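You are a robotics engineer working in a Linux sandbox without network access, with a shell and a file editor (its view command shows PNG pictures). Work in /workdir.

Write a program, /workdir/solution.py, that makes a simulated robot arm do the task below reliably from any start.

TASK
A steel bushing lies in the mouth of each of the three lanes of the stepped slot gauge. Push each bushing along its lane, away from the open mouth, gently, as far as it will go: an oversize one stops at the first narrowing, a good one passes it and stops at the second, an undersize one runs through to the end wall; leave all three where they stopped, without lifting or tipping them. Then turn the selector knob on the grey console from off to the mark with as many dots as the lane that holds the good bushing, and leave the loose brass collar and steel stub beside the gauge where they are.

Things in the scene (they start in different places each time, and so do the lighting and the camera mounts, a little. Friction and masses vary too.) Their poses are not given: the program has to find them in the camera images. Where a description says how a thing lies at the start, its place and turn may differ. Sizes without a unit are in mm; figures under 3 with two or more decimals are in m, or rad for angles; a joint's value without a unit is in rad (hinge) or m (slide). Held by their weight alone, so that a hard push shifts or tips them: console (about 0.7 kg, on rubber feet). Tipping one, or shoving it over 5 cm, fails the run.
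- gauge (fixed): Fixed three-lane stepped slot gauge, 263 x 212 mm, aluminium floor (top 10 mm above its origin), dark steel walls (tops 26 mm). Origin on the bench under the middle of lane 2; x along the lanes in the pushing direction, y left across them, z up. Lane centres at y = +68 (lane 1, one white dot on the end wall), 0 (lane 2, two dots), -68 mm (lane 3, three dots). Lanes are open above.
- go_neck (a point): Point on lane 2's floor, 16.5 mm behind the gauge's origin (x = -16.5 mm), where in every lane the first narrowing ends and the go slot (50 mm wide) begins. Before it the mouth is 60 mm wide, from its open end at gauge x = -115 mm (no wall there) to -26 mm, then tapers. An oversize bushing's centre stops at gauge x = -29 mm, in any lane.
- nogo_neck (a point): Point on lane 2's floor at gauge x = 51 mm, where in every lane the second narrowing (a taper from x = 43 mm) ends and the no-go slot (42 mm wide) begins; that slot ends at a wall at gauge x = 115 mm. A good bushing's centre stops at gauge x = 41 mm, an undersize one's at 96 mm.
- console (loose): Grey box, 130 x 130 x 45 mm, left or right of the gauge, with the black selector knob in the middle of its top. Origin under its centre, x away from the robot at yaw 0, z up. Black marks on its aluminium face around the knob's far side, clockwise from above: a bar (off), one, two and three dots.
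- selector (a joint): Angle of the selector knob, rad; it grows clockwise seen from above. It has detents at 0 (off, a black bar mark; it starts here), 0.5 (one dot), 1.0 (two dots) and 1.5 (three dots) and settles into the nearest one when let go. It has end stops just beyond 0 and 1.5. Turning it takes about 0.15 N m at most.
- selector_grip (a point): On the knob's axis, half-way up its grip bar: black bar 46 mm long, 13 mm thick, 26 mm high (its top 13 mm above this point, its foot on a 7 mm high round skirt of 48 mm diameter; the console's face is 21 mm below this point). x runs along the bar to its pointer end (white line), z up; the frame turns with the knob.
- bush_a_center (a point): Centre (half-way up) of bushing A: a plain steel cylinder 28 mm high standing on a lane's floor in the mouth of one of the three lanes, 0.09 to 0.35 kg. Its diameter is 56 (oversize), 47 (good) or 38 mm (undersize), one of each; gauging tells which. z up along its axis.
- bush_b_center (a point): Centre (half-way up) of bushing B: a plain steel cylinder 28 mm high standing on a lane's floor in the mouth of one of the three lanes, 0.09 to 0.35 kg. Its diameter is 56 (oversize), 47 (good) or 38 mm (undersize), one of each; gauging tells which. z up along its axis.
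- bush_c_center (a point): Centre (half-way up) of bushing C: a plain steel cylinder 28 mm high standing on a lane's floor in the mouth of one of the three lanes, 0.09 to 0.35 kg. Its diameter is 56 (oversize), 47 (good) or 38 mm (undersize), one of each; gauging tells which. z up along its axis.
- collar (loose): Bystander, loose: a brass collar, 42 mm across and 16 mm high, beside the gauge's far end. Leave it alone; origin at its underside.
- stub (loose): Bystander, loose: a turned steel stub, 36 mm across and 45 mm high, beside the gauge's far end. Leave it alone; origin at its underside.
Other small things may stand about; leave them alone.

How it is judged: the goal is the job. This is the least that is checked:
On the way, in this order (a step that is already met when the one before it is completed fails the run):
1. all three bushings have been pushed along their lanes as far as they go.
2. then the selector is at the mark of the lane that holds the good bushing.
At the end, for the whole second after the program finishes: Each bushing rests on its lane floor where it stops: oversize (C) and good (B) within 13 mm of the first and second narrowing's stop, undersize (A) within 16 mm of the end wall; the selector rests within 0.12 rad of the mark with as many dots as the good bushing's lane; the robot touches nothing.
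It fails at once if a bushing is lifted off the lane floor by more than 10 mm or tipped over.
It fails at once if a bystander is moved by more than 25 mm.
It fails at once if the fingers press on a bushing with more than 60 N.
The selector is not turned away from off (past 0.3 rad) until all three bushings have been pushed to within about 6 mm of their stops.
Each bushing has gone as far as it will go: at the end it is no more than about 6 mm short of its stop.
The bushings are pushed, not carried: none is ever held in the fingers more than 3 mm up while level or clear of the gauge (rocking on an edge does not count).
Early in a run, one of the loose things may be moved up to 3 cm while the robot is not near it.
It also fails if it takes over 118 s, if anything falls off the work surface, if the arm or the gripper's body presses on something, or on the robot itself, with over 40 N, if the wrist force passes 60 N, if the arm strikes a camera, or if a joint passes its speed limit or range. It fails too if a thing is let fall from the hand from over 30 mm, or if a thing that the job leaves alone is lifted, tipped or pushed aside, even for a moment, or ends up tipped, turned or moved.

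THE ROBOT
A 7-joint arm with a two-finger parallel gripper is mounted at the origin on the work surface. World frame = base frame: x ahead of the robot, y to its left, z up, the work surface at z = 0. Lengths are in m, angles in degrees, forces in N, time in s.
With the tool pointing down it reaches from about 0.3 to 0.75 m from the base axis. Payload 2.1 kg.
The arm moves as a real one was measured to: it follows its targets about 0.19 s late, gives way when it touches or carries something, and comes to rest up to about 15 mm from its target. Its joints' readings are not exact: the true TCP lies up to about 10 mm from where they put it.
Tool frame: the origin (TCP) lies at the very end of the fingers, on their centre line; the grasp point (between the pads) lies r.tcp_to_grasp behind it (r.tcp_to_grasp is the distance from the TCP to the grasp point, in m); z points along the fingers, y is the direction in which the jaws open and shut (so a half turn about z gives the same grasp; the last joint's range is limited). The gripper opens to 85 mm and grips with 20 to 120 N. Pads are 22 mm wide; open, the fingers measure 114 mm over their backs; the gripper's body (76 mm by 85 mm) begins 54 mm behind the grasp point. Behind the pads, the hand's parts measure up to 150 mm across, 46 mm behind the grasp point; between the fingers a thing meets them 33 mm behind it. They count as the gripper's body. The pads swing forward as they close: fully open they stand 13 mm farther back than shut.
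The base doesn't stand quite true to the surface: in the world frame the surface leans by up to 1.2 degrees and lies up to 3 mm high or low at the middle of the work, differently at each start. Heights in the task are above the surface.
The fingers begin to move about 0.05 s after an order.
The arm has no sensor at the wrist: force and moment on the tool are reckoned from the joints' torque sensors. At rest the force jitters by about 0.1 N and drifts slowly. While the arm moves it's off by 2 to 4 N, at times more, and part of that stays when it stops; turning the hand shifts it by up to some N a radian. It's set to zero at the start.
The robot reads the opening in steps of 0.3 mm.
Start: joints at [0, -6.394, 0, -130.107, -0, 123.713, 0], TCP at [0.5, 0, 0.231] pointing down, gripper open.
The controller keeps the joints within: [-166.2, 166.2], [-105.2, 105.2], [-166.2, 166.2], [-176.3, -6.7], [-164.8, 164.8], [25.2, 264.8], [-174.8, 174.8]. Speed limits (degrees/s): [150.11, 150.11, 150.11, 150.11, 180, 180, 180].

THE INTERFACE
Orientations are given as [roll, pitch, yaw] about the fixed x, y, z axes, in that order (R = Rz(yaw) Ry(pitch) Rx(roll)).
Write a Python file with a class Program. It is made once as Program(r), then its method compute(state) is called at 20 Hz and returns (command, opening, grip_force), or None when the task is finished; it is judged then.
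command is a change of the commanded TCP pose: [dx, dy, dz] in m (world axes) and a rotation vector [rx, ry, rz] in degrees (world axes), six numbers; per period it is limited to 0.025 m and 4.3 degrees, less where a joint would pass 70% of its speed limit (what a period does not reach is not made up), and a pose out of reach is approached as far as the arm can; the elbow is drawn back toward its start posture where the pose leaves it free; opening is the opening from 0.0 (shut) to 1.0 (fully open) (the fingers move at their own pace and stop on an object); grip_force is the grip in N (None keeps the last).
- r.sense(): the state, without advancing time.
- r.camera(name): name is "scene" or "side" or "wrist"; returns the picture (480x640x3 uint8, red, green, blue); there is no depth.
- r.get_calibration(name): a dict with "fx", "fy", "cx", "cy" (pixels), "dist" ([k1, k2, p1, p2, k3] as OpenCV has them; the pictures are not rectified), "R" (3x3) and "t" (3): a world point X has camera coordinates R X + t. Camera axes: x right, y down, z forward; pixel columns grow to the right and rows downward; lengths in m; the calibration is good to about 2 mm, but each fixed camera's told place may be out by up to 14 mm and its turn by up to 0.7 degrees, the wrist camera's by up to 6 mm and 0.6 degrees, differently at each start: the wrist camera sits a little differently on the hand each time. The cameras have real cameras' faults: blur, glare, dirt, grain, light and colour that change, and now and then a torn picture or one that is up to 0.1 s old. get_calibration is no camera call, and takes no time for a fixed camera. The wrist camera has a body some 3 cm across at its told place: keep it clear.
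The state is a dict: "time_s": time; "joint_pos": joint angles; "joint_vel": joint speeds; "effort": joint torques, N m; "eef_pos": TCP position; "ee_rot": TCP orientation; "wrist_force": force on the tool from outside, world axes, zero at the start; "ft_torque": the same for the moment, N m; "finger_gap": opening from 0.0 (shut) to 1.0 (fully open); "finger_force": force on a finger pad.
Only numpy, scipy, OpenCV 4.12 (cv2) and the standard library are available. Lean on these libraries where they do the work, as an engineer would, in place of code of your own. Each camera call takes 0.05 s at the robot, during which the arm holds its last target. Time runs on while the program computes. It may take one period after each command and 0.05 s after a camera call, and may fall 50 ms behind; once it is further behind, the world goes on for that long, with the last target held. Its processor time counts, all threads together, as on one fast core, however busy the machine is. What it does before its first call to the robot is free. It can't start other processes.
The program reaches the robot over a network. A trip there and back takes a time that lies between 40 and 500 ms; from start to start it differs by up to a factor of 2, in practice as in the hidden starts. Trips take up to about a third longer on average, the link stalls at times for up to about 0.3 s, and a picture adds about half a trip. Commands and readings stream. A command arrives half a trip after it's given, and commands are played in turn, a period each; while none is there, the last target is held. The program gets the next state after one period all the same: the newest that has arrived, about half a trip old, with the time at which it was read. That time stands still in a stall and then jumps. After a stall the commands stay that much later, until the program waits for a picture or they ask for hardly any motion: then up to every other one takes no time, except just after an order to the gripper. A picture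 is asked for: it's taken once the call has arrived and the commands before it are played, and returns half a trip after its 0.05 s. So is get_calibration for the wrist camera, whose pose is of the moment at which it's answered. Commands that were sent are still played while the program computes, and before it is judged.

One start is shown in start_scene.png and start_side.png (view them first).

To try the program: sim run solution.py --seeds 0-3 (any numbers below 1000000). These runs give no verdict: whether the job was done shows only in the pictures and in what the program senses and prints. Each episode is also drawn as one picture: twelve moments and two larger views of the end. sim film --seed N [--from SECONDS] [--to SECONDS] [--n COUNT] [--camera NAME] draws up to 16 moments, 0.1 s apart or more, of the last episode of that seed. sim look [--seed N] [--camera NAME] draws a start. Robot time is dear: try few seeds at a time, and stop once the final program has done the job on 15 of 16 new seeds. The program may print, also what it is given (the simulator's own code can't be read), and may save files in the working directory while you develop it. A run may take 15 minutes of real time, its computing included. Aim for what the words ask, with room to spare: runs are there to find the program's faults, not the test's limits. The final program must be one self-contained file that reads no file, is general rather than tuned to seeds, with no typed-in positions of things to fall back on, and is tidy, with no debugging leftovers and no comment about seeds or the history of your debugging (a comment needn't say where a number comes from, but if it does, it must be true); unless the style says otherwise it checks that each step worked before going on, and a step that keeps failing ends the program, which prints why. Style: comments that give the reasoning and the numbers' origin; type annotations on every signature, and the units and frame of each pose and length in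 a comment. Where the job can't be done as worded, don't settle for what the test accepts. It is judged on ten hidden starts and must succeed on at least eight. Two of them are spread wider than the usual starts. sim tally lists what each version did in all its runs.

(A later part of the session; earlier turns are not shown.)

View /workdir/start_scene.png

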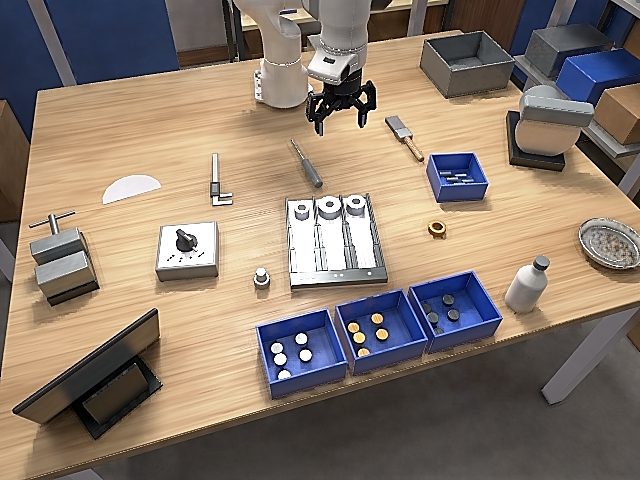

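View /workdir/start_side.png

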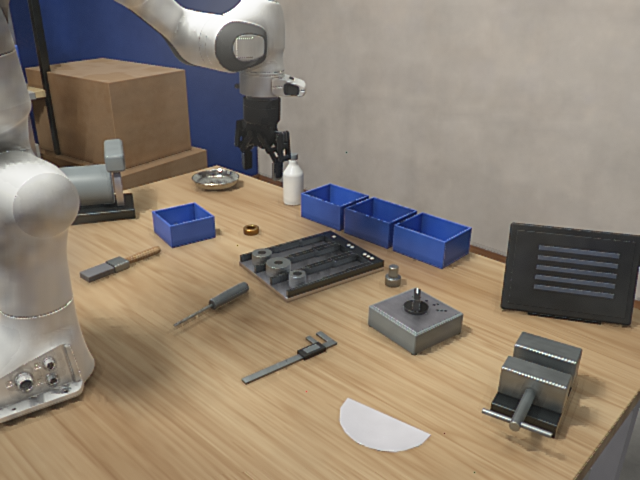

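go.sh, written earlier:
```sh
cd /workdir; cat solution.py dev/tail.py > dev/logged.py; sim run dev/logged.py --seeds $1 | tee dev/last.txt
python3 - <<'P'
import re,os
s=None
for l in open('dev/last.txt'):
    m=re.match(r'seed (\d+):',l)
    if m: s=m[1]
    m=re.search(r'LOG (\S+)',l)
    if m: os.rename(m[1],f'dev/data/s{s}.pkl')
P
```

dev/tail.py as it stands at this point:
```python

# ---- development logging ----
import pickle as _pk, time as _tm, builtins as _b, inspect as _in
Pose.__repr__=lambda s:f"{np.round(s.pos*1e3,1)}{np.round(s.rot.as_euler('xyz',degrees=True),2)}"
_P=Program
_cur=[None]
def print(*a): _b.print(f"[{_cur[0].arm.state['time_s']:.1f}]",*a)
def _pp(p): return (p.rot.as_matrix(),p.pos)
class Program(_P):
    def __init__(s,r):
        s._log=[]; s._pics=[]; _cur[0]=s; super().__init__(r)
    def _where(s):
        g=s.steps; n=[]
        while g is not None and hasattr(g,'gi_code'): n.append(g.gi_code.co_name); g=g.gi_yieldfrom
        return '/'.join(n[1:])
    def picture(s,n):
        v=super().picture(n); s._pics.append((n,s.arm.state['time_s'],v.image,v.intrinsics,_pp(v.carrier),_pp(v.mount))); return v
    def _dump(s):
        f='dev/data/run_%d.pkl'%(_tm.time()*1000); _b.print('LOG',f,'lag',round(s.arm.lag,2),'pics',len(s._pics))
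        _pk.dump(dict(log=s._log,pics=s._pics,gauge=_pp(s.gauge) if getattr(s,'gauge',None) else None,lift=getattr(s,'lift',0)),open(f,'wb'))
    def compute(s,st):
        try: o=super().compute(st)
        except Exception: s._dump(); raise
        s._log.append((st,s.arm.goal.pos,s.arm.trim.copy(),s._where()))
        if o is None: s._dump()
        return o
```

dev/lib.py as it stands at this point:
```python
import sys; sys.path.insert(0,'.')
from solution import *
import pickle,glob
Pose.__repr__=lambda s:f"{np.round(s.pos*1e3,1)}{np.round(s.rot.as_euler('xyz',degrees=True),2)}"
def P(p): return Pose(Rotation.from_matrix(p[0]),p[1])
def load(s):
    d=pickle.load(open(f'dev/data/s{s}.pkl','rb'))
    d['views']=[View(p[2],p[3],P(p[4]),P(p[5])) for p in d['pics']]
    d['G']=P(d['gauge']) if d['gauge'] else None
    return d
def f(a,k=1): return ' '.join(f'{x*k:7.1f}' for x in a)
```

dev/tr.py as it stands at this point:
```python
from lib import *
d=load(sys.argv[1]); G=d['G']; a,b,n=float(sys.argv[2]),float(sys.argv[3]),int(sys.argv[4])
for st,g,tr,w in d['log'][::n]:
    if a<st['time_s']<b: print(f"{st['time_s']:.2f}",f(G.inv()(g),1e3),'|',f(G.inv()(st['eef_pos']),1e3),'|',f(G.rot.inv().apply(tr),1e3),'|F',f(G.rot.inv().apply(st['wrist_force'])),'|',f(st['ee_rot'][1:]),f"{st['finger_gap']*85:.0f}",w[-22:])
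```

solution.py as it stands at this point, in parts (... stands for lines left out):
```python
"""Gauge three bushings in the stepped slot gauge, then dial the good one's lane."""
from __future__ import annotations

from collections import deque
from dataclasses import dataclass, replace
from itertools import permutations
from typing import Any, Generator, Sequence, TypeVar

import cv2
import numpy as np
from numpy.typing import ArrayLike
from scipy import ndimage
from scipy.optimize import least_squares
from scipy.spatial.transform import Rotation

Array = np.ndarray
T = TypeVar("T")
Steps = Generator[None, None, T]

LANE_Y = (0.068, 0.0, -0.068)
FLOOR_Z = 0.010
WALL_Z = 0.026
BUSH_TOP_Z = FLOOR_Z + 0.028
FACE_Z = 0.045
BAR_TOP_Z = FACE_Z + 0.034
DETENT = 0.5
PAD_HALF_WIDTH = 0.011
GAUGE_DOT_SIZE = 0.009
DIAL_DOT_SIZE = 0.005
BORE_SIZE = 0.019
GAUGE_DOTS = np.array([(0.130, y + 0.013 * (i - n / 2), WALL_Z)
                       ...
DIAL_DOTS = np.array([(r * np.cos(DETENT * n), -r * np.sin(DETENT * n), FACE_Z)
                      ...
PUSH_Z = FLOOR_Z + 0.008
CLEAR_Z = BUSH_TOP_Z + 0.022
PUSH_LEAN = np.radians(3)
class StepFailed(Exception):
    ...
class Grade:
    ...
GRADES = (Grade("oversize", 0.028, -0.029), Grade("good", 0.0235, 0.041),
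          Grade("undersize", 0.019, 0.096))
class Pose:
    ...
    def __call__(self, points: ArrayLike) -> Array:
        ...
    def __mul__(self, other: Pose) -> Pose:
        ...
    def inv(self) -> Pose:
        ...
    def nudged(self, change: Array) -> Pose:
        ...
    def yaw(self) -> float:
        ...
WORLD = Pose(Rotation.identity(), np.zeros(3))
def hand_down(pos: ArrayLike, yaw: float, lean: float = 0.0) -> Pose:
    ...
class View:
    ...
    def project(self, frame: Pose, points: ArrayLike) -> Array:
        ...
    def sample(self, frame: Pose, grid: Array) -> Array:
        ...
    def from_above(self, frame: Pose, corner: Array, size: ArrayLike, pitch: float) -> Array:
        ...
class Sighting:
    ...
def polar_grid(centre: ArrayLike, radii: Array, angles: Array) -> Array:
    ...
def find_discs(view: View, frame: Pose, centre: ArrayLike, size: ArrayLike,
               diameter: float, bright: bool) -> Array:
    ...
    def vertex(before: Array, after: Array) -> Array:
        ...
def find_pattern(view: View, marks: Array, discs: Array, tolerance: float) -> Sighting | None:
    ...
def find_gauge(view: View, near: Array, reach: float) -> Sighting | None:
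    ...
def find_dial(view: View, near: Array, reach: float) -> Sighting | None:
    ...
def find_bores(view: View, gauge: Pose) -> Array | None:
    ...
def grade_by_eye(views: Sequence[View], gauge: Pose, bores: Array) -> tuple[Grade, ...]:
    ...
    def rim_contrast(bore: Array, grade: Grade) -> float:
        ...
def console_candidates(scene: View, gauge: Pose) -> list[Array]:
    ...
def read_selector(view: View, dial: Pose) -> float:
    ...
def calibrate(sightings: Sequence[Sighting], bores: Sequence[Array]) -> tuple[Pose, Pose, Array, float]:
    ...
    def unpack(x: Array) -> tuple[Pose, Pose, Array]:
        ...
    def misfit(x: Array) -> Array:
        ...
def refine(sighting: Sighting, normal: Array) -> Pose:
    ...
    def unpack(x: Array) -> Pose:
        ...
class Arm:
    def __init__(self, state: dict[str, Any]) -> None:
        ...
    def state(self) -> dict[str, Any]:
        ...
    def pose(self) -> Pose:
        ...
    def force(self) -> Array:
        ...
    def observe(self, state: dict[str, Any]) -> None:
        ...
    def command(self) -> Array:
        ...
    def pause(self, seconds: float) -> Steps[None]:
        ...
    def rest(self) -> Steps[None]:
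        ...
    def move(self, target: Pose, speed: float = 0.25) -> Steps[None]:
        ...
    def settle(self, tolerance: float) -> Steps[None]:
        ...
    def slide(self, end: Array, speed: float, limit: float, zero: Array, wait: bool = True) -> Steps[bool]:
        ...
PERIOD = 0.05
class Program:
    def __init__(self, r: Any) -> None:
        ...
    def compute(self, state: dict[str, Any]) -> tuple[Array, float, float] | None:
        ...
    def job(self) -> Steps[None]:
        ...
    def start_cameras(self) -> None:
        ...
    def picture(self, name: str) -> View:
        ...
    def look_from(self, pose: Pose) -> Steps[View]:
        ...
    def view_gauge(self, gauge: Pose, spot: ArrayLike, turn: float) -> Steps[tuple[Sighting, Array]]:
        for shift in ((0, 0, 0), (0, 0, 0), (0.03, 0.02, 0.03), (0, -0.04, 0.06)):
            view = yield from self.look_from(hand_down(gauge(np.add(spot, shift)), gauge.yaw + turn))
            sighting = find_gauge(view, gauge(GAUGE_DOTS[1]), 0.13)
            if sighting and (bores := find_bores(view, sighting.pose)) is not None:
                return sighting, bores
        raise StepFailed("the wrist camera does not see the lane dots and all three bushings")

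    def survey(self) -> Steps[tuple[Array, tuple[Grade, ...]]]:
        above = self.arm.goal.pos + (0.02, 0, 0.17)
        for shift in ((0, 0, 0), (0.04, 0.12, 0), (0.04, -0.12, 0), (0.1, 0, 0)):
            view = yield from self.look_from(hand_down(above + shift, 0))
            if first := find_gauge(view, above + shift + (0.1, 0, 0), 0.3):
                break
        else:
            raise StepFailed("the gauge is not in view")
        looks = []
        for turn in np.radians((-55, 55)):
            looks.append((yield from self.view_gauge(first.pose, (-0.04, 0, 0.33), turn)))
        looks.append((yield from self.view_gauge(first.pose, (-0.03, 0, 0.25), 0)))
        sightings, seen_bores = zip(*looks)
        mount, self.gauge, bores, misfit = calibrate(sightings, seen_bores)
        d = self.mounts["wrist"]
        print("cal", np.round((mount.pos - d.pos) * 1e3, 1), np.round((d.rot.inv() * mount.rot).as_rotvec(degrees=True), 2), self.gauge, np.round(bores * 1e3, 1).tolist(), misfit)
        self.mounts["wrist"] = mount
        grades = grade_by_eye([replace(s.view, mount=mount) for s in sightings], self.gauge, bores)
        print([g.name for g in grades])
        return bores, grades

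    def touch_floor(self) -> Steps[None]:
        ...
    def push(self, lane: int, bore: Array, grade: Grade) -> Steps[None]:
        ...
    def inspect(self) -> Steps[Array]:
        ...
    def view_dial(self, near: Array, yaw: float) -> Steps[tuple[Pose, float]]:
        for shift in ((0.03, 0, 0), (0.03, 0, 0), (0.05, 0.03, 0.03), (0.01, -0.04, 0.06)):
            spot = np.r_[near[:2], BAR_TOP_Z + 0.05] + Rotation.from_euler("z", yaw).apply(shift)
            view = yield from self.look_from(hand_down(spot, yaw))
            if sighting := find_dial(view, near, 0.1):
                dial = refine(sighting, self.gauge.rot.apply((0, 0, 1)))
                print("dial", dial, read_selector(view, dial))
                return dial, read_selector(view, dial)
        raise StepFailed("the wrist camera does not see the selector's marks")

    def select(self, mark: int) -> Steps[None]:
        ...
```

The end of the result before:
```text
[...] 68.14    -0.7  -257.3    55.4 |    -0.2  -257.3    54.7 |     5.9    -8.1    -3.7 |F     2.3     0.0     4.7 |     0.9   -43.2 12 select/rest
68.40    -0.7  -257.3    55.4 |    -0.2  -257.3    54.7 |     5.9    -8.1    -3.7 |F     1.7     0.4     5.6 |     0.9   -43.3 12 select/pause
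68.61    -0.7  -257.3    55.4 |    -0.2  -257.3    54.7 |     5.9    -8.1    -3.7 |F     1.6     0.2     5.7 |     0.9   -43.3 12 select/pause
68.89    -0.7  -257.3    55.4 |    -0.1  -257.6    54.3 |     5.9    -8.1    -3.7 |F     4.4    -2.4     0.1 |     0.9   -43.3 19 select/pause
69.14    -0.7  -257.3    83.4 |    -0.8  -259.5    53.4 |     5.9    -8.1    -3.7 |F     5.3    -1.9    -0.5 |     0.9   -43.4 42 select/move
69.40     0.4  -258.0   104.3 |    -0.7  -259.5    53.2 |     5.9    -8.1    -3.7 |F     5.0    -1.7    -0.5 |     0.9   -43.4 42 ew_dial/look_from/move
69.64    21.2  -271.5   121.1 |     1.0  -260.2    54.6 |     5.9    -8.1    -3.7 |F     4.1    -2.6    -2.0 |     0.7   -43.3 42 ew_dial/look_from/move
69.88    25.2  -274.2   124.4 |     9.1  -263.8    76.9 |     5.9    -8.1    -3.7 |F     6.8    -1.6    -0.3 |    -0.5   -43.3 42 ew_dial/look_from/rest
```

```bash
cd /workdir; cat > solution.py <<'E'
"""Gauge three bushings in the stepped slot gauge, then dial the good one's lane.

1. Look at the gauge from four hand poses. One fit to these pictures gives the gauge's pose,
   the wrist camera's true mount and the joints' zero errors.
2. Touch a lane's floor, for the one thing the pictures leave open: the fingertips' height.
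3. Push each bushing with nearly shut fingers until it blocks, and check all three by eye.
4. Find the console, turn the knob by its grip bar, and check the pointer by eye.

Units are m, rad, s and N unless a comment says otherwise. Frames:
  world   the robot's base: x ahead, y left, z up
  tool    origin at the TCP, z along the fingers, y the way the jaws open
  gauge   origin on the bench under lane 2's middle, x the pushing direction, z up
  dial    origin on the bench under the knob's axis, x toward the off mark, z up
"""
from __future__ import annotations

from collections import deque
from dataclasses import dataclass, replace
from itertools import permutations
from typing import Any, Generator, Sequence, TypeVar

import cv2
import numpy as np
from numpy.typing import ArrayLike
from scipy import ndimage
from scipy.optimize import least_squares
from scipy.spatial.transform import Rotation

Array = np.ndarray
T = TypeVar("T")
Steps = Generator[None, None, T]  # an action: yields once per control period, then returns a T

# ---- Given by the task (m; heights above the bench) ----
PERIOD = 0.05  # s
LANE_Y = (0.068, 0.0, -0.068)  # gauge frame, lanes 1 to 3
FLOOR_Z = 0.010
WALL_Z = 0.026
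BUSH_TOP_Z = FLOOR_Z + 0.028
FACE_Z = 0.045
BAR_TOP_Z = FACE_Z + 0.021 + 0.013
BAR_THICKNESS = 0.013
DETENT = 0.5  # rad from mark to mark, clockwise from above
PAD_HALF_WIDTH = 0.011  # along tool x
FULL_GAP = 0.085

# ---- Measured in wrist pictures (m) ----
GAUGE_DOT_SIZE = 0.009
DIAL_DOT_SIZE = 0.005
BORE_SIZE = 0.019  # the dark centre of a bushing's top, alike on all three
# Centres of the white dots on the end wall (gauge frame) and of the black ones (dial frame).
GAUGE_DOTS = np.array([(0.131, y + 0.013 * (i - n / 2), WALL_Z)
                       for n, y in enumerate(LANE_Y) for i in range(n + 1)])
DIAL_DOTS = np.array([(r * np.cos(DETENT * n), -r * np.sin(DETENT * n), FACE_Z)
                      for n in (1, 2, 3) for r in (0.041, 0.0488, 0.0566)[:n]])

# Franka's modified Denavit-Hartenberg table, (a in m, d in m, alpha in degrees). The last d
# runs on to the TCP and is set so that the joint readings give the reported TCP pose.
LINKS = ((0, 0.333, 0), (0, 0, -90), (0, 0.316, 90), (0.0825, 0, 90),
         (-0.0825, 0.384, -90), (0, 0, 90), (0.088, 0.2804, 90))

# ---- Chosen ----
PUSH_Z = FLOOR_Z + 0.007  # m; below the wall tops, so a blocked bushing is not levered over them
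PUSH_LEAN = np.radians(3)  # the tips lead, which keeps the contact that low
PUSH_GAP = 0.008  # m; two pads cradle a bushing, and still leave 9 mm a side in the 42 mm slot
CLEAR_Z = BUSH_TOP_Z + 0.030  # m; travel height, with room for the arm's sag of some 6 mm
STOP_TOLERANCE = 0.004  # m; the task allows 6 mm, the rest is left for the camera's error
# The arm was measured to give about 0.45 N per mm, and to trail its target by some 7 mm from
# friction alone. A target 30 mm beyond a contact therefore presses with about 10 N at most.
PRESS_DEPTH = 0.030  # m
CREEP_SPEED = 0.015  # m/s, where a contact is expected
BLOCKED_LEAD = 0.018  # m; more than the 15 mm by which a free arm may rest off its target
CONTACT_FORCE = 5.0  # N; above the 2 to 4 N error of the force reading in motion
ABORT_FORCE = 13.0  # N; ends a guarded move even if the hand is still advancing
GRIP_FORCE = 30.0  # N; the knob's 0.15 N m across a 22 mm pad needs 7 N


class StepFailed(Exception):
    """A step did not work, and trying it again has not helped or would not be safe."""


@dataclass(frozen=True)
class Grade:
    """One of the three sizes of bushing."""
    name: str
    radius: float  # m
    stop_x: float  # m, gauge frame: where its centre stops


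GOOD = Grade("good", 0.0235, 0.041)
GRADES = (Grade("oversize", 0.028, -0.029), GOOD, Grade("undersize", 0.019, 0.096))


@dataclass(frozen=True)
class Bushing:
    """A bushing as last seen."""
    lane: int  # 1 to 3
    bore: Array  # m, gauge frame: the centre of its top
    grade: Grade

    @property
    def to_go(self) -> float:
        """How far it is short of its stop, m."""
        return self.grade.stop_x - self.bore[0]


# ---------------------------------------------------------------- geometry

@dataclass(frozen=True)
class Pose:
    """A frame's orientation and origin (m) in its parent frame."""
    rot: Rotation
    pos: Array

    def __call__(self, points: ArrayLike) -> Array:
        """Carry points (m) from this frame into the parent frame."""
        return np.asarray(points) @ self.rot.as_matrix().T + self.pos

    def __mul__(self, other: Pose) -> Pose:
        return Pose(self.rot * other.rot, self(other.pos))

    def inv(self) -> Pose:
        return Pose(self.rot.inv(), -self.pos @ self.rot.as_matrix())

    def nudged(self, shift: ArrayLike, turn: ArrayLike = (0, 0, 0)) -> Pose:
        """This frame after a shift (m) and a turn (rotation vector, rad) in its own axes."""
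        return self * Pose(Rotation.from_rotvec(turn), np.asarray(shift))

    @property
    def yaw(self) -> float:
        return float(self.rot.as_euler("xyz")[2])


WORLD = Pose(Rotation.identity(), np.zeros(3))


def hand_down(pos: ArrayLike, yaw: float, lean: float = 0.0) -> Pose:
    """Tool pose (world) at pos, fingers down, tips leaning ahead along tool x by `lean`."""
    return Pose(Rotation.from_euler("xyz", (np.pi, -lean, yaw)), np.array(pos, float))


def tool_pose(joints: Array) -> Pose:
    """Forward kinematics: the tool's pose (world) at these joint angles (rad)."""
    chain = np.eye(4)
    for (a, d, alpha), c, s in zip(LINKS, np.cos(joints), np.sin(joints)):
        ca, sa = np.cos(np.radians(alpha)), np.sin(np.radians(alpha))
        chain = chain @ np.array([(c, -s, 0, a), (s * ca, c * ca, -sa, -sa * d),
                                  (s * sa, c * sa, ca, ca * d), (0, 0, 0, 1)])
    return Pose(Rotation.from_matrix(chain[:3, :3]), chain[:3, 3])


def polar_grid(centre: ArrayLike, radii: Array, angles: Array) -> Array:
    """Points [angle, radius] on level circles about `centre`, in the frame of `centre` (m)."""
    spokes = np.c_[np.cos(angles), np.sin(angles), np.zeros_like(angles)]
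    return np.asarray(centre) + spokes[:, None] * radii[:, None]


# ---------------------------------------------------------------- seeing

@dataclass(frozen=True)
class View:
    """An undistorted picture and where it was taken from."""
    image: Array
    intrinsics: Array  # 3 x 3, pixels
    camera: Pose  # world
    joints: Array  # rad, as read

    def project(self, frame: Pose, points: ArrayLike) -> Array:
        """Pixels (column, row) of points given in `frame` (m)."""
        rays = (frame(points) - self.camera.pos) @ self.camera.rot.as_matrix() @ self.intrinsics.T
        return rays[..., :2] / rays[..., 2:]

    def brightness(self, frame: Pose, grid: Array) -> Array:
        """Grey levels at a two-dimensional grid of points given in `frame` (m)."""
        return cv2.remap(self.image, np.float32(self.project(frame, grid)), None,
                         cv2.INTER_LINEAR, borderMode=cv2.BORDER_REPLICATE).mean(axis=2)

    def from_above(self, frame: Pose, corner: Array, size: ArrayLike, pitch: float) -> Array:
        """A level rectangle of `frame` drawn to scale: `pitch` m a pixel, columns along x."""
        cols, rows = (np.asarray(size) / pitch).astype(int)
        quad = np.array([(0, 0, 0), (cols, 0, 0), (cols, rows, 0), (0, rows, 0)])
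        warp = cv2.getPerspectiveTransform(
            np.float32(self.project(frame, corner + quad * pitch)), np.float32(quad[:, :2]))
        return cv2.warpPerspective(self.image, warp, (cols, rows), borderMode=cv2.BORDER_REPLICATE)


@dataclass(frozen=True)
class Sighting:
    """A thing recognised in a view by its pattern of dots."""
    view: View
    pose: Pose  # world; rough, since it takes the bench to be level and at z = 0
    marks: Array  # m, the thing's frame: those of its dots that were found
    pixels: Array  # where they were found


def find_discs(view: View, frame: Pose, centre: ArrayLike, size: ArrayLike,
               diameter: float, bright: bool) -> Array:
    """Centres of the discs in a level rectangle, best first (all in m, in `frame`).

    Normalised correlation does not mind the exposure. Dots and bores score above 0.75,
    wood grain and edges seldom reach 0.7.
    """
    pitch, half = diameter / 9, 7  # a disc of 9 pixels in a template of 15
    corner = np.asarray(centre) - np.r_[size, 0] / 2
    grey = np.float32(cv2.cvtColor(view.from_above(frame, corner, size, pitch), cv2.COLOR_RGB2GRAY))
    radius = np.hypot(*np.mgrid[-half:half + 1, -half:half + 1])
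    disc = np.float32(ndimage.gaussian_filter(np.clip(5 - radius, 0, 1), 1) * (1 if bright else -1))
    score = cv2.matchTemplate(grey, disc, cv2.TM_CCOEFF_NORMED)
    # Asking for 12 grey levels of contrast keeps grain on a plain surface from counting.
    contrast = cv2.matchTemplate(grey, disc, cv2.TM_CCOEFF) / (disc.var() * disc.size)
    peaks = (score == cv2.dilate(score, np.ones((half, half)))) & (score > 0.7) & (contrast > 12)
    cells = np.argwhere(peaks[1:-1, 1:-1]) + 1
    row, col = cells[np.argsort(-score[tuple(cells.T)])[:40]].T

    def subpixel(before: Array, after: Array) -> Array:
        return 0.5 * (before - after) / (before + after - 2 * score[row, col] - 1e-9)

    x = col + half + subpixel(score[row, col - 1], score[row, col + 1])
    y = row + half + subpixel(score[row - 1, col], score[row + 1, col])
    return corner + pitch * np.c_[x, y, np.zeros_like(x)]


def find_pattern(view: View, marks: Array, discs: Array, tolerance: float) -> Sighting | None:
    """Find at least five of six `marks` (the thing's frame) among `discs` (world), all in m."""
    # As complex numbers, a turn and a change of scale are one multiplication.
    model, seen = marks[:, 0] + 1j * marks[:, 1], discs[:, 0] + 1j * discs[:, 1]
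    best, best_cost = None, np.inf
    for a, b in ((0, 5), (1, 3)):  # two anchor pairs with no dot in common: any one may be hidden
        turns = (seen[None] - seen[:, None]) / (model[b] - model[a])
        # The scale is 1 but for the error in the camera's height.
        for i, j in np.argwhere(abs(abs(turns) - 1) < 0.08):
            gaps = abs((seen[i] + turns[i, j] * (model - model[a]))[:, None] - seen)
            hit = gaps.min(axis=1) < tolerance
            cost = np.minimum(gaps.min(axis=1), tolerance).sum()
            if hit.sum() >= len(marks) - 1 and cost < best_cost:
                found = discs[gaps.argmin(axis=1)[hit]]
                rot = Rotation.from_euler("z", np.angle(turns[i, j]))
                pose = Pose(rot, (found - rot.apply(marks[hit])).mean(axis=0))
                best, best_cost = Sighting(view, pose, marks[hit], view.project(WORLD, found)), cost
    return best


def find_gauge(view: View, near: Array, reach: float) -> Sighting | None:
    """Look for the lane dots within `reach` (m) of `near` (world)."""
    discs = find_discs(view, WORLD, (*near[:2], WALL_Z), [2 * reach] * 2, GAUGE_DOT_SIZE, True)
    return find_pattern(view, GAUGE_DOTS, discs, GAUGE_DOT_SIZE / 4)


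def find_dial(view: View, near: Array, reach: float) -> Sighting | None:
    """Look for the selector's dots within `reach` (m) of `near` (world)."""
    discs = find_discs(view, WORLD, (*near[:2], FACE_Z), [2 * reach] * 2, DIAL_DOT_SIZE, False)
    return find_pattern(view, DIAL_DOTS, discs, DIAL_DOT_SIZE / 4)


def find_bores(view: View, gauge: Pose) -> Array:
    """The centre of each lane's bushing top (m, gauge frame); NaN where none is seen."""
    bores = np.full((3, 3), np.nan)
    for bore, y in zip(bores, LANE_Y):
        # Less the template's margin, a 60 mm strip holds the 11 mm a bushing can lie off centre.
        discs = find_discs(view, gauge, (-0.005, y, BUSH_TOP_Z), (0.26, 0.064), BORE_SIZE, False)
        if len(discs):
            bore[:] = discs[0]
    return bores


def grade_bushings(view: View, gauge: Pose, bores: Array) -> list[Bushing]:
    """Share out the three sizes among the bores (m, gauge frame) by where their rims show."""
    angles = np.linspace(0, 2 * np.pi, 72, endpoint=False)

    def evidence(bore: Array, grade: Grade) -> float:
        if bore[0] > grade.stop_x + 2 * STOP_TOLERANCE:
            return -np.inf  # the gauge overrules the eye: that size cannot get this far
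        rim = view.brightness(gauge, polar_grid(bore, grade.radius + np.r_[-0.0015, 0.0015], angles))
        # The logarithm prefers a faint edge all round to a strong one where a wall is near.
        return float(np.log(2 + abs(np.diff(rim))).mean())

    order = max(permutations(GRADES), key=lambda grades: sum(map(evidence, bores, grades)))
    return [Bushing(lane, bore, grade) for lane, bore, grade in zip((1, 2, 3), bores, order)]


def console_candidates(scene: View, gauge: Pose) -> list[Array]:
    """Places beside the gauge (m, world) that look like the console, likeliest first."""
    pitch, corner, size = 0.004, np.array([-0.35, -0.6, FACE_Z]), (0.65, 1.2)  # m, gauge frame
    top = cv2.blur(scene.from_above(gauge, corner, size, pitch), (3, 3))
    _, saturation, value = cv2.split(np.float32(cv2.cvtColor(top, cv2.COLOR_RGB2HSV)))
    grey = np.float32(saturation < 0.6 * np.median(saturation))  # the median is the wood's
    radius = pitch * np.hypot(*np.mgrid[-35:36, -35:36])

    def ring_mean(image: Array, inner: float, outer: float) -> Array:
        ring = np.float32((radius >= inner) & (radius < outer))
        return cv2.filter2D(image, -1, ring / ring.sum())

    # A dark knob (24 mm radius) on an even grey face (65 mm to its edge), with bench around it.
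    face = ring_mean(value, 0.038, 0.058) + 1
    darkness = 1 - ring_mean(value, 0, 0.018) / face
    evenness = np.minimum(1, face ** 2 / (ring_mean(value ** 2, 0.038, 0.058) + 1))
    score = (darkness * (evenness * ring_mean(grey, 0.038, 0.058)) ** 3
             * (1 - ring_mean(grey, 0.11, 0.14)))
    # Its centre is at least half the gauge's width and half its own from lane 2: 171 mm.
    score[abs(corner[1] + pitch * np.arange(len(score))) < 0.15] = 0
    cells = np.argwhere((score == ndimage.maximum_filter(score, 41)) & (score > 0))
    cells = cells[np.argsort(-score[tuple(cells.T)])[:4]]
    return [gauge(corner + pitch * np.array([col, row, 0])) for row, col in cells]


def fit_dial(sighting: Sighting, up: Array) -> Pose:
    """The dial's pose (world). Its dots are too close together to show a lean, so it is
    given the bench's normal `up` (world), and only its place and yaw are fitted."""
    start = Pose(Rotation.from_rotvec(np.cross((0, 0, 1), up)) * sighting.pose.rot, sighting.pose.pos)

    def misfit(x: Array) -> Array:
        dial = start.nudged(x[:3], (0, 0, x[3]))
        return (sighting.view.project(dial, sighting.marks) - sighting.pixels).ravel()

    best = least_squares(misfit, np.zeros(4), method="lm").x
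    return start.nudged(best[:3], (0, 0, best[3]))


def read_selector(view: View, dial: Pose) -> float:
    """The selector's angle (rad): the spoke on the bar's top that is a bright line on dark."""
    angles = np.arange(-0.3, 3 * DETENT + 0.3, 0.02)
    # The white line covers radii of 8 to 19 mm; 4 mm to either side is still on the black bar.
    spokes = polar_grid((0, 0, BAR_TOP_Z), np.linspace(0.008, 0.019, 12), -angles)
    across = np.c_[np.sin(angles), np.cos(angles), np.zeros_like(angles)][:, None]
    left, line, right = (view.brightness(dial, spokes + side * across) for side in (-0.004, 0, 0.004))
    return float(angles[np.argmax((line - np.maximum(left, right)).mean(axis=1))])


def calibrate(sightings: Sequence[Sighting], told_mount: Pose) -> tuple[Array, Pose, Pose]:
    """Fit the joints' zero errors (rad), the camera mount (tool frame) and the gauge (world)
    to the dots and bores in several sightings, the last of which shows all three bores."""
    bores = [find_bores(s.view, s.pose) for s in sightings]
    seen = [np.r_[s.pixels, s.view.project(s.pose, b)] for s, b in zip(sightings, bores)]
    # How far each unknown is expected to lie from its first guess. These hold what the
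    # pictures cannot tell apart, and follow from the task's stated errors.
    spread = np.r_[np.radians([0.5] * 4 + [1.5] * 3),  # joints: up to some 7 mm at the TCP each
                   [0.0035] * 3, np.radians([0.35] * 3),  # mount: up to 6 mm and 0.6 degrees
                   [0.05] * 3, np.radians([0.7, 0.7, 10]),  # gauge: leans up to 1.2 degrees
                   [0.05] * 6]  # the bores' x and y: free
    pixel_noise = 0.4

    def unpack(x: Array) -> tuple[Array, Pose, Pose, Array]:
        zeros, mount, gauge, centres = np.split(x * spread, (7, 13, 19))
        return (zeros, told_mount.nudged(mount[:3], mount[3:]),
                sightings[-1].pose.nudged(gauge[:3], gauge[3:]),
                bores[-1] + np.c_[centres.reshape(3, 2), np.zeros(3)])

    def misfit(x: Array) -> Array:
        zeros, mount, gauge, centres = unpack(x)
        pixels = np.concatenate([
            replace(s.view, camera=tool_pose(s.view.joints + zeros) * mount)
            .project(gauge, np.r_[s.marks, centres]) - found for s, found in zip(sightings, seen)])
        return pixels[np.isfinite(pixels)]

    def residuals(x: Array, outlier: float) -> Array:
        error = misfit(x) / outlier  # Cauchy loss on the pixels alone, not on the expectations
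        return np.r_[np.sign(error) * np.sqrt(np.log1p(error ** 2)) * outlier / pixel_noise, x]

    best = np.zeros(len(spread))
    for outlier in (10.0, 1.0):  # pixels; the second pass sheds a false disc or a moved bushing
        best = least_squares(residuals, best, args=(outlier,), ftol=1e-3, max_nfev=15).x
    if np.percentile(abs(misfit(best)), 75) > 1.0:
        raise StepFailed("the pictures of the gauge do not agree with one another")
    return unpack(best)[:3]


# ---------------------------------------------------------------- moving

class Arm:
    """Moves the true TCP: the one given by the joint readings plus their zero errors."""

    def __init__(self, state: dict[str, Any]) -> None:
        self.states = deque([state], maxlen=7)  # the last 0.3 s or so
        self.zero_errors = np.zeros(7)  # rad
        self.goal = self.pose  # world: where the true TCP is wanted now
        self.sent = self.pose  # world, as the robot reckons: the sum of the commands so far
        self.trim = np.zeros(3)  # m, world: added to the goal to make up for joint friction
        self.gap = FULL_GAP  # m, the opening ordered
        self.trip = 0.5  # s, there and back over the network; the longest until it is measured

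    @property
    def time(self) -> float:
        return self.states[-1]["time_s"]

    @property
    def joints(self) -> Array:
        """Joint angles as read, rad."""
        return np.radians(self.states[-1]["joint_pos"])

    @property
    def pose(self) -> Pose:
        """The true TCP pose, world."""
        return tool_pose(self.joints + self.zero_errors)

    @property
    def velocity(self) -> Array:
        """Mean TCP velocity over the kept states, m/s, world."""
        old, new = self.states[0], self.states[-1]
        return (new["eef_pos"] - old["eef_pos"]) / max(new["time_s"] - old["time_s"], PERIOD)

    @property
    def force(self) -> Array:
        """Force on the tool, N, world; the median of three readings drops a lone spike."""
        return np.median([state["wrist_force"] for state in list(self.states)[-3:]], axis=0)

    def observe(self, state: dict[str, Any]) -> None:
        if state["time_s"] > self.time:  # a stalled link repeats its last state
            self.states.append(state)

    def set_zero_errors(self, zero_errors: Array) -> None:
        """Adopt a calibration (rad) and restate the goal in it, so that the arm stays put."""
        from_hand = self.pose.inv() * self.goal
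        self.zero_errors = zero_errors
        self.goal = self.pose * from_hand

    def command(self) -> Array:
        """This period's change of the robot's target: m and degrees, world axes."""
        last = self.sent
        self.sent = (Pose(self.goal.rot, self.goal.pos + self.trim)
                     * self.pose.inv() * tool_pose(self.joints))
        turn = (self.sent.rot * last.rot.inv()).as_rotvec(degrees=True)
        return np.r_[self.sent.pos - last.pos, turn]

    def steer(self, error: Array) -> None:
        """Add up a position error (m, world) into the trim. Its effect is seen a trip and
        about 0.45 s later; half the inverse of that delay is a gain that hardly overshoots."""
        self.trim += error * PERIOD * 0.5 / (self.trip + 0.45)

    def pause(self, seconds: float) -> Steps[None]:
        for _ in range(round(seconds / PERIOD)):
            yield

    def rest(self) -> Steps[None]:
        """Wait until the last command has had its effect and the arm stands still."""
        due = self.time + self.trip + 0.2
        while self.time < due + 1.2:
            if self.time > due and abs(self.states[-1]["joint_vel"]).max() < 0.4:  # degrees/s
                return
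            yield

    def move(self, target: Pose) -> Steps[None]:
        """Ease the goal through free space to `target` (world), at a mean of under 0.25 m/s
        and 55 degrees/s: the peak of 1.5 times that stays within a period's limits."""
        start = Pose(self.goal.rot, self.goal.pos + self.trim)
        self.trim = np.zeros(3)  # the friction it made up for changes with the direction
        shift, turn = target.pos - start.pos, (target.rot * start.rot.inv()).as_rotvec()
        seconds = 0.35 + max(np.linalg.norm(shift) / 0.25, np.linalg.norm(turn) / np.radians(55))
        for u in np.linspace(0, 1, int(seconds / PERIOD) + 1)[1:]:
            share = u * u * (3 - 2 * u)
            self.goal = Pose(Rotation.from_rotvec(share * turn) * start.rot, start.pos + share * shift)
            yield

    def settle(self, tolerance: ArrayLike) -> Steps[None]:
        """Trim, for 4 s at most, until the TCP is within `tolerance` (m, tool axes) of the goal."""
        yield from self.rest()
        for _ in self.pause(4.0):
            if np.all(abs(self.goal.inv()(self.pose.pos)) < tolerance):
                return
            self.steer(self.goal.pos - self.pose.pos)
            yield
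        # Friction may hold it a little outside the tolerance; only a gross error means trouble.
        if np.linalg.norm(self.goal.pos - self.pose.pos) > 0.012:
            raise StepFailed("the arm does not reach its target")

    def slide(self, end: Array, speed: float, press: float = 0.0) -> Steps[bool]:
        """From rest, go straight to `end` (m, world) at `speed` (m/s), then creep on for `press`
        (m). Stop when something blocks the hand, and return whether something did."""
        start, unloaded = self.goal.pos, self.force
        length = np.linalg.norm(end - start)
        way = (end - start) / length
        catch_up = round((self.trip + 0.6) / PERIOD)  # periods until the arm is seen to follow
        plan = np.r_[np.arange(0, length, speed * PERIOD),
                     length + np.arange(0, press, CREEP_SPEED * PERIOD), [length + press] * catch_up]
        for period, distance in enumerate(plan):
            error = self.goal.pos - self.pose.pos
            lead, resistance = error @ way, (unloaded - self.force) @ way
            moving = self.velocity @ way > CREEP_SPEED / 4
            stuck = not moving and lead > BLOCKED_LEAD and period > 2 * catch_up
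            if resistance > (CONTACT_FORCE if stuck else ABORT_FORCE):
                return True
            if moving:  # steering a hand that is held fast would only build up a side force
                self.steer(error - lead * way)
            self.goal = Pose(self.goal.rot, start + distance * way)
            yield
        return bool((self.goal.pos - self.pose.pos) @ way > BLOCKED_LEAD)

    def rise(self, height: float) -> Steps[None]:
        """Lift the TCP straight up to `height` (m, world) unless it is there already."""
        if self.goal.pos[2] < height:
            yield from self.move(Pose(self.goal.rot, np.r_[self.goal.pos[:2], height]))
            yield from self.pause(0.3)  # or the trailing arm cuts the corner to the next move


# ---------------------------------------------------------------- the job

class Program:
    """Runs the job as one generator, advanced by a period in each call of `compute`."""

    def __init__(self, r: Any) -> None:
        cv2.setNumThreads(1)  # the time of all threads is charged
        self.robot = r
        self.arm = Arm(r.sense())
        self.scene = self.photograph("scene", r.get_calibration("scene"))
        asked = self.arm.time
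        self.wrist_calibration = r.get_calibration("wrist")  # takes one trip
        self.arm.observe(r.sense())
        self.arm.trip = float(np.clip(self.arm.time - asked, 0.1, 0.65))
        self.mount = self.arm.pose.inv() * self.told_pose(self.wrist_calibration)  # tool frame
        self.gauge = WORLD  # world; set by the survey
        self.steps = self.job()

    def compute(self, state: dict[str, Any]) -> tuple[Array, float, float] | None:
        self.arm.observe(state)
        try:
            next(self.steps)
        except StopIteration:
            return None
        return self.arm.command(), self.arm.gap / FULL_GAP, GRIP_FORCE

    def job(self) -> Steps[None]:
        try:
            bushings = yield from self.survey()
            yield from self.touch_floor(bushings)
            good_lane = yield from self.gauge_all(bushings)
            yield from self.select(good_lane)
            print(f"Done: the good bushing is in lane {good_lane} and the selector shows it.")
        except StepFailed as why:
            print(f"Stopped: {why}.")
            yield from self.arm.rise(BAR_TOP_Z + 0.05)

    # -- pictures

    @staticmethod
    def told_pose(calibration: dict[str, Any]) -> Pose:
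        """A camera's pose (world) according to the robot."""
        return Pose(Rotation.from_matrix(calibration["R"]), np.array(calibration["t"])).inv()

    def photograph(self, name: str, calibration: dict[str, Any]) -> View:
        fx, fy, cx, cy = (calibration[key] for key in ("fx", "fy", "cx", "cy"))
        intrinsics = np.array([(fx, 0, cx), (0, fy, cy), (0, 0, 1)])
        image = cv2.undistort(self.robot.camera(name), intrinsics, np.array(calibration["dist"]))
        self.arm.observe(self.robot.sense())
        return View(image, intrinsics, self.told_pose(calibration), self.arm.joints)

    def located(self, view: View) -> View:
        """A wrist view with its camera pose worked out from the present calibration."""
        return replace(view, camera=tool_pose(view.joints + self.arm.zero_errors) * self.mount)

    def look_from(self, pose: Pose) -> Steps[View]:
        """Take a wrist picture from a tool pose (world); at rest, so a late one does no harm."""
        yield from self.arm.move(pose)
        yield from self.arm.rest()
        return self.located(self.photograph("wrist", self.wrist_calibration))

    # -- the gauge

    def view_gauge(self, spot: ArrayLike = (-0.015, 0.01, 0.27), turn: float = 0.0) -> Steps[Sighting]:
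        """See the lane dots and all bores, with the TCP at `spot` (m, gauge frame) and the hand
        turned by `turn` from the lanes. By default the whole gauge shows, dots between the fingers."""
        self.arm.gap = FULL_GAP
        # A second picture gets past a torn one, another viewpoint past glare or dirt.
        for shift in ((0, 0, 0), (0, 0, 0), (0.03, 0.03, 0.04), (0, -0.05, 0.08)):
            pose = hand_down(self.gauge(np.add(spot, shift)), self.gauge.yaw + turn)
            view = yield from self.look_from(pose)
            sighting = find_gauge(view, self.gauge(GAUGE_DOTS[1]), 0.13)
            if sighting and np.isfinite(find_bores(view, sighting.pose)).all():
                return sighting
        raise StepFailed("the wrist camera does not see the lane dots and all three bushings")

    def search_gauge(self) -> Steps[Sighting]:
        """Rise until the camera takes in some 0.55 m of the bench's width, and look about."""
        start = self.arm.goal.pos
        for x, y in ((0.02, 0), (0.06, 0.12), (0.06, -0.12), (0.1, 0), (-0.05, 0)):  # m, world
            view = yield from self.look_from(hand_down(start + (x, y, 0.17), 0))
            if sighting := find_gauge(view, view.camera((0, 0, 0.55)), 0.3):
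                return sighting
        raise StepFailed("the gauge is not in view")

    def survey(self) -> Steps[list[Bushing]]:
        """Find the gauge, calibrate the arm and the camera on it, and find the bushings."""
        sightings = [(yield from self.search_gauge())]
        self.gauge = sightings[0].pose
        # Turning the hand tells errors that turn with it (the mount's) from those that do not
        # (the joints'), and the drop from the first view shows the hand's true lean.
        for side in (-1, 1):
            sightings.append((yield from self.view_gauge((0, -0.05 * side, 0.25), side * np.radians(80))))
        sightings.append((yield from self.view_gauge()))
        zero_errors, self.mount, self.gauge = calibrate(sightings, self.mount)
        self.arm.set_zero_errors(zero_errors)
        return self.bushings_in(sightings[-1])

    def bushings_in(self, sighting: Sighting) -> list[Bushing]:
        view = self.located(sighting.view)
        bores = find_bores(view, self.gauge)
        if not np.isfinite(bores).all():
            raise StepFailed("a bushing is not in its lane")
        return grade_bushings(view, self.gauge, bores)

    def hover(self, x: float, y: float) -> Steps[None]:
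        """Bring the pushing fingers above a place in a lane (m, gauge frame)."""
        self.arm.gap = PUSH_GAP
        yield from self.arm.move(hand_down(self.gauge((x, y, CLEAR_Z)), self.gauge.yaw, PUSH_LEAN))
        yield from self.arm.settle((0.009, 0.004, 0.009))  # it is across the lane that room is short

    def touch_floor(self, bushings: Sequence[Bushing]) -> Steps[None]:
        """Feel for a lane's floor. With the hand always pointing down, the pictures cannot tell
        a camera that sits high on the hand from a gauge that lies low; this settles both."""
        # The middle of the go slot, in the lane whose bushing is farthest from it.
        x, y = 0.017, LANE_Y[min(bushings, key=lambda b: b.bore[0]).lane - 1]
        for _ in range(2):
            yield from self.hover(x, y)
            felt = yield from self.arm.slide(self.gauge((x, y, FLOOR_Z + 0.004)), 0.04, PRESS_DEPTH)
            error = self.gauge.inv()(self.arm.pose.pos)[2] - FLOOR_Z
            yield from self.arm.rise(self.gauge((x, y, CLEAR_Z))[2])
            if felt and abs(error) < 0.009:  # the mount's 6 mm and a margin; a wall top gives 16
                self.gauge = self.gauge.nudged((0, 0, error))
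                self.mount = Pose(self.mount.rot, self.mount.pos - (0, 0, error))
                return
        raise StepFailed("the lane floor is not felt where it was seen")

    def push(self, bushing: Bushing) -> Steps[bool]:
        """Push a bushing until it blocks; return whether it did so at its size's stop."""
        arm, gauge, lane_y = self.arm, self.gauge, LANE_Y[bushing.lane - 1]
        behind = bushing.grade.radius + PAD_HALF_WIDTH  # from its centre back to the pushing TCP
        # Go down 7 mm clear of it, half-way between its line and the lane's (m, gauge frame).
        x, y = bushing.bore[0] - behind - 0.007, (bushing.bore[1] + lane_y) / 2
        end_x = bushing.grade.stop_x - behind
        yield from self.hover(x - 0.004, y)  # coming from the far end, the arm stops short
        if (yield from arm.slide(gauge((x, y, PUSH_Z)), 0.04)):
            yield from arm.rise(gauge((x, y, CLEAR_Z))[2])
            return False
        blocked = yield from arm.slide(gauge((end_x, lane_y, PUSH_Z)), 0.035, PRESS_DEPTH)
        x = gauge.inv()(arm.pose.pos)[0]
        # Back well off before rising: friction swallows some 10 mm of it, and a pad that
        # rubbed on the way up would lift the bushing's edge.
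        yield from arm.move(Pose(arm.goal.rot, gauge((x - 0.028, lane_y, PUSH_Z + 0.005))))
        yield from arm.pause(0.2)
        yield from arm.rise(gauge((x, lane_y, CLEAR_Z))[2])
        return blocked and abs(x - end_x) < STOP_TOLERANCE

    def gauge_all(self, bushings: Sequence[Bushing]) -> Steps[int]:
        """Push until a picture shows each bushing at its stop; return the good one's lane."""
        for _ in range(4):
            for bushing in bushings:
                if bushing.to_go > STOP_TOLERANCE and not (yield from self.push(bushing)):
                    print(f"The push in lane {bushing.lane} did not end as expected; looking again.")
                    break
            bushings = self.bushings_in((yield from self.view_gauge()))
            if all(abs(bushing.to_go) <= STOP_TOLERANCE for bushing in bushings):
                return next(bushing.lane for bushing in bushings if bushing.grade is GOOD)
        raise StepFailed("the bushings do not all reach their stops, so the selector stays off")

    # -- the selector

    def search_console(self) -> Steps[Pose]:
        """Try the scene camera's candidates with the wrist camera; return a rough dial pose."""
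        for spot in console_candidates(self.scene, self.gauge):
            distance = np.hypot(*spot[:2])
            above = spot[:2] * np.clip(distance, 0.35, 0.72) / distance  # within the arm's reach
            # From this height the marks stay in view even if the console has since been moved.
            pose = hand_down((*above, 0.22), self.gauge.yaw)
            for shift in (0.0, 0.03):
                view = yield from self.look_from(pose.nudged((shift, shift, 0)))
                if sighting := find_dial(view, spot, 0.15):
                    return sighting.pose
        raise StepFailed("the console is not found beside the gauge")

    def view_dial(self, dial: Pose, angle: float) -> Steps[tuple[Pose, float]]:
        """Look closely at the knob, last known at `dial` (world), along a bar at `angle`.
        Return the dial's pose (world) and the selector's angle as they are now."""
        self.arm.gap = FULL_GAP
        above = hand_down(dial((0, 0, BAR_TOP_Z + 0.05)), dial.yaw - angle)
        # Shifts in m, tool frame. 30 mm ahead brings the camera far enough over the knob that
        # the bar hides no dot; the later ones are for a torn picture and for glare.
        for shift in ((0.03, 0, 0), (0.03, 0, 0), (0.05, 0.03, -0.03), (0.02, -0.04, -0.06)):
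            view = yield from self.look_from(above.nudged(shift))
            if sighting := find_dial(view, dial.pos, 0.1):
                dial = fit_dial(sighting, self.gauge.rot.apply((0, 0, 1)))
                return dial, read_selector(view, dial)
        raise StepFailed("the wrist camera does not see the selector's marks")

    def turn_knob(self, dial: Pose, start: float, target: float) -> Steps[None]:
        """Grip the bar of the knob at `dial` (world) and turn it from one angle to another."""
        arm = self.arm
        above = dial((0, 0, BAR_TOP_Z + 0.015))
        grip = dial((0, 0, BAR_TOP_Z - 0.017))  # the fingertips stay 9 mm above the skirt
        arm.gap = open_gap = 0.05  # 18 mm clear of the bar on each side
        yield from arm.move(hand_down(above, dial.yaw - start))
        yield from arm.settle(0.009)
        if (yield from arm.slide(grip, 0.03)):
            raise StepFailed("the fingers are blocked on their way down beside the knob")
        yield from arm.settle((0.0015, 0.0015, 0.003))  # an off-centre grip drags the console
        arm.gap = 0.0
        yield from arm.pause(arm.trip + 0.8)
        if abs(arm.states[-1]["finger_gap"] * FULL_GAP - BAR_THICKNESS) < 0.004:
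            yield from arm.move(hand_down(grip + arm.trim, dial.yaw - target))
            yield from arm.rest()
        else:
            print("The fingers did not close on the knob's bar; looking again.")
        arm.gap = open_gap
        yield from arm.pause(0.6)
        yield from arm.rise(above[2] + 0.015)

    def select(self, mark: int) -> Steps[None]:
        """Turn the selector until a picture shows its pointer at the mark with `mark` dots."""
        target = mark * DETENT
        dial, _ = yield from self.view_dial((yield from self.search_console()), 0.0)
        angle = 0.0  # it starts at off
        for _ in range(3):
            yield from self.turn_knob(dial, angle, target)
            dial, angle = yield from self.view_dial(dial, target)
            if abs(angle - target) < 0.4 * DETENT:  # let go, it rests in the nearest detent
                return
        raise StepFailed(f"the selector reads {angle:.2f} rad instead of {target:.2f}")
E
cat > dev/tail.py <<'E'

# ---- development logging ----
import pickle as _pk, time as _tm, builtins as _b
Pose.__repr__=lambda s:f"{np.round(s.pos*1e3,1).tolist()}{np.round(s.rot.as_euler('xyz',degrees=True),2).tolist()}"
_P=Program
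_cur=[None]
def print(*a): _b.print(f"[{_cur[0].arm.time:.1f}]",*a)
def _pp(p): return (p.rot.as_matrix(),p.pos)
_cal=calibrate
def calibrate(s,m):
    t=_tm.process_time(); o=_cal(s,m); print('cal',np.degrees(o[0]).round(2).tolist(),((o[1].pos-m.pos)*1e3).round(1),o[2],[len(x.marks) for x in s],round(_tm.process_time()-t,2)); return o
_sl=Arm.slide
def _slide(a,end,speed,press=0.):
    f0=a.force; o=yield from _sl(a,end,speed,press); R=_cur[0].gauge.rot.inv()
    if press or o: print(' slide',o,(R.apply(a.pose.pos-end)*1e3).round(1),'F',R.apply(a.force-f0).round(1))
    return o
Arm.slide=_slide
class Program(_P):
    def __init__(s,r):
        s._log=[]; s._pics=[]; _cur[0]=s; super().__init__(r); s._keep(s.scene)
    def _keep(s,v): s._pics.append((s.arm.time,v.image,v.intrinsics,_pp(v.camera),v.joints))
    def _where(s):
        g=s.steps; n=[]
        while g is not None and hasattr(g,'gi_code'): n.append(g.gi_code.co_name); g=g.gi_yieldfrom
        return '/'.join(n[1:])
    def look_from(s,p):
        v=yield from super().look_from(p); s._keep(v); return v
    def bushings_in(s,*x):
        o=super().bushings_in(*x); print('bush',[(b.grade.name[:4],round(float(b.to_go)*1e3,1),round(float(b.bore[1]-LANE_Y[b.lane-1])*1e3,1)) for b in o]); return o
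    def view_dial(s,d,a):
        o=yield from super().view_dial(d,a); print('dial',o[0],round(o[1],2)); return o
    def _dump(s):
        f='dev/data/run_%d.pkl'%(_tm.time()*1e6); _b.print('LOG',f,'trip',round(s.arm.trip,2),'pics',len(s._pics))
        _pk.dump(dict(log=s._log,pics=s._pics,gauge=_pp(s.gauge),zero=s.arm.zero_errors,mount=_pp(s.mount)),open(f,'wb'))
    def compute(s,st):
        try: o=super().compute(st)
        except Exception: s._dump(); raise
        s._log.append((st,s.arm.goal.pos,s.arm.trim.copy(),s._where(),s.arm.pose.pos))
        if o is None: s._dump()
        return o
E
sed -i 's/View(p\[2\],p\[3\],P(p\[4\]),P(p\[5\]))/View(p[1],p[2],P(p[3]),p[4])/' dev/lib.py
sed -i "s/for st,g,tr,w in/for st,g,tr,w,p in/; s/G.inv()(st\['eef_pos'\])/G.inv()(p)/" dev/tr.py
bash dev/go.sh 0-2
```

```text
seed 0: ran (78.71 s, 0.18 s of it while the program computed)
  peaks (forces smoothed over 0.04 s; joint_speed as a share of its limit): {'wrist_N': 11.7, 'joint_speed': 0.43}
  printed:
    [17.3] cal [-0.01, 0.28, 0.16, 0.06, 1.62, -0.33, -0.51] [-5.2  3.6  0.4] [560.9, -70.5, 4.8][0.52, 0.07, -9.97] [6, 5, 6, 6] 0.19
    [17.3] bush [('over', 44.5, 0.3), ('unde', 170.7, -1.1), ('good', 82.1, -2.6)]
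    [22.4]  slide True [-4.8  0.3 -6.2] F [-4.2  1.1  7.8]
    [30.4]  slide True [2.7 1.  0.4] F [-6.2  0.7  3.6]
    [42.1]  slide True [ 2.8 -0.4 -0.5] F [-5.7  1.7  2. ]
    [51.6]  slide True [ 2.  -1.  -0.1] F [-5.9  0.3  2.1]
    [55.9] bush [('over', -0.2, -0.6), ('unde', 0.7, -0.0), ('good', 0.1, -0.2)]
    [62.2] dial [516.4, -327.8, 1.0][0.38, -0.36, 40.87] 0.04
    [77.2] dial [515.7, -326.4, 2.0][0.38, -0.36, 40.68] 1.48
    [77.2] Done: the good bushing is in lane 3 and the selector shows it.
    LOG dev/data/run_1799218900702223.pkl trip 0.3 pics 11
seed 1: ran (91.7 s, 0.2 s of it while the program computed)
  peaks (forces smoothed over 0.04 s; joint_speed as a share of its limit): {'wrist_N': 12.48, 'joint_speed': 0.45}
  printed:
    [26.5] cal [-0.02, -0.16, 0.49, -0.17, 1.83, 0.28, -0.89] [-2.7 -1.5  0.8] [520.8, 91.5, 4.2][0.36, 0.17, 13.74] [6, 6, 6, 6] 0.18
    [26.5] bush [('unde', 173.0, -0.4), ('over', 41.9, -1.5), ('good', 117.6, 0.7)]
    [31.8]  slide True [-4.8 -0.3 -3.8] F [-4.1 -0.4  7.3]
    [43.4]  slide True [ 0.7  0.2 -0.5] F [-5.8  2.6  0.5]
    [52.0]  slide True [-0.5 -0.6  1.3] F [-6.9  1.6  2.5]
    [62.1]  slide True [-1.6 -0.5  0.1] F [-6.2 -2.1  4.6]
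    [66.7] bush [('unde', 0.4, 0.9), ('over', -0.3, -0.5), ('good', 0.2, -0.6)]
    [74.0] dial [414.0, 337.2, 7.0][0.39, 0.02, 36.57] 0.0
    [90.1] dial [413.4, 336.3, 6.7][0.39, 0.02, 36.17] 1.5
    [90.1] Done: the good bushing is in lane 3 and the selector shows it.
    LOG dev/data/run_1799218908518728.pkl trip 0.42 pics 13
seed 2: ran (82.62 s, 0.1 s of it while the program computed)
  peaks (forces smoothed over 0.04 s; joint_speed as a share of its limit): {'wrist_N': 11.76, 'joint_speed': 0.44}
  printed:
    [18.5] cal [-0.01, 0.56, 0.23, 0.07, 1.42, -0.02, -1.13] [-6.3  2.1 -1.6] [597.6, 36.8, -0.2][0.55, -0.32, -11.15] [6, 6, 6, 6] 0.21
    [18.5] bush [('over', 41.0, -0.1), ('unde', 173.8, 0.3), ('good', 114.9, 0.0)]
    [23.6]  slide True [-4.5 -0.5 -5.5] F [-4.5 -1.1  8.4]
    [31.7]  slide True [ 1.2  2.8 -0.2] F [-5.7  1.7 -0.7]
    [43.5]  slide True [ 0.7 -0.4 -0.6] F [-6.  -0.8  0.8]
    [53.8]  slide True [-0.8 -0.6 -0.1] F [-5.8  0.2  1.2]
    [58.5] bush [('over', -0.2, -0.6), ('unde', 0.6, -1.3), ('good', 0.4, -0.0)]
    [65.2] dial [533.3, -232.9, -4.5][0.12, -0.63, 38.23] 0.02
    [81.2] dial [532.0, -233.3, -4.8][0.11, -0.63, 38.41] 1.48
    [81.2] Done: the good bushing is in lane 3 and the selector shows it.
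    LOG dev/data/run_1799218896988586.pkl trip 0.37 pics 11
seed 0 drawn, picture: /workdir/pics/film_9_0.png
seed 1 drawn, picture: /workdir/pics/film_9_1.png
seed 2 drawn, picture: /workdir/pics/film_9_2.png
3 run
```

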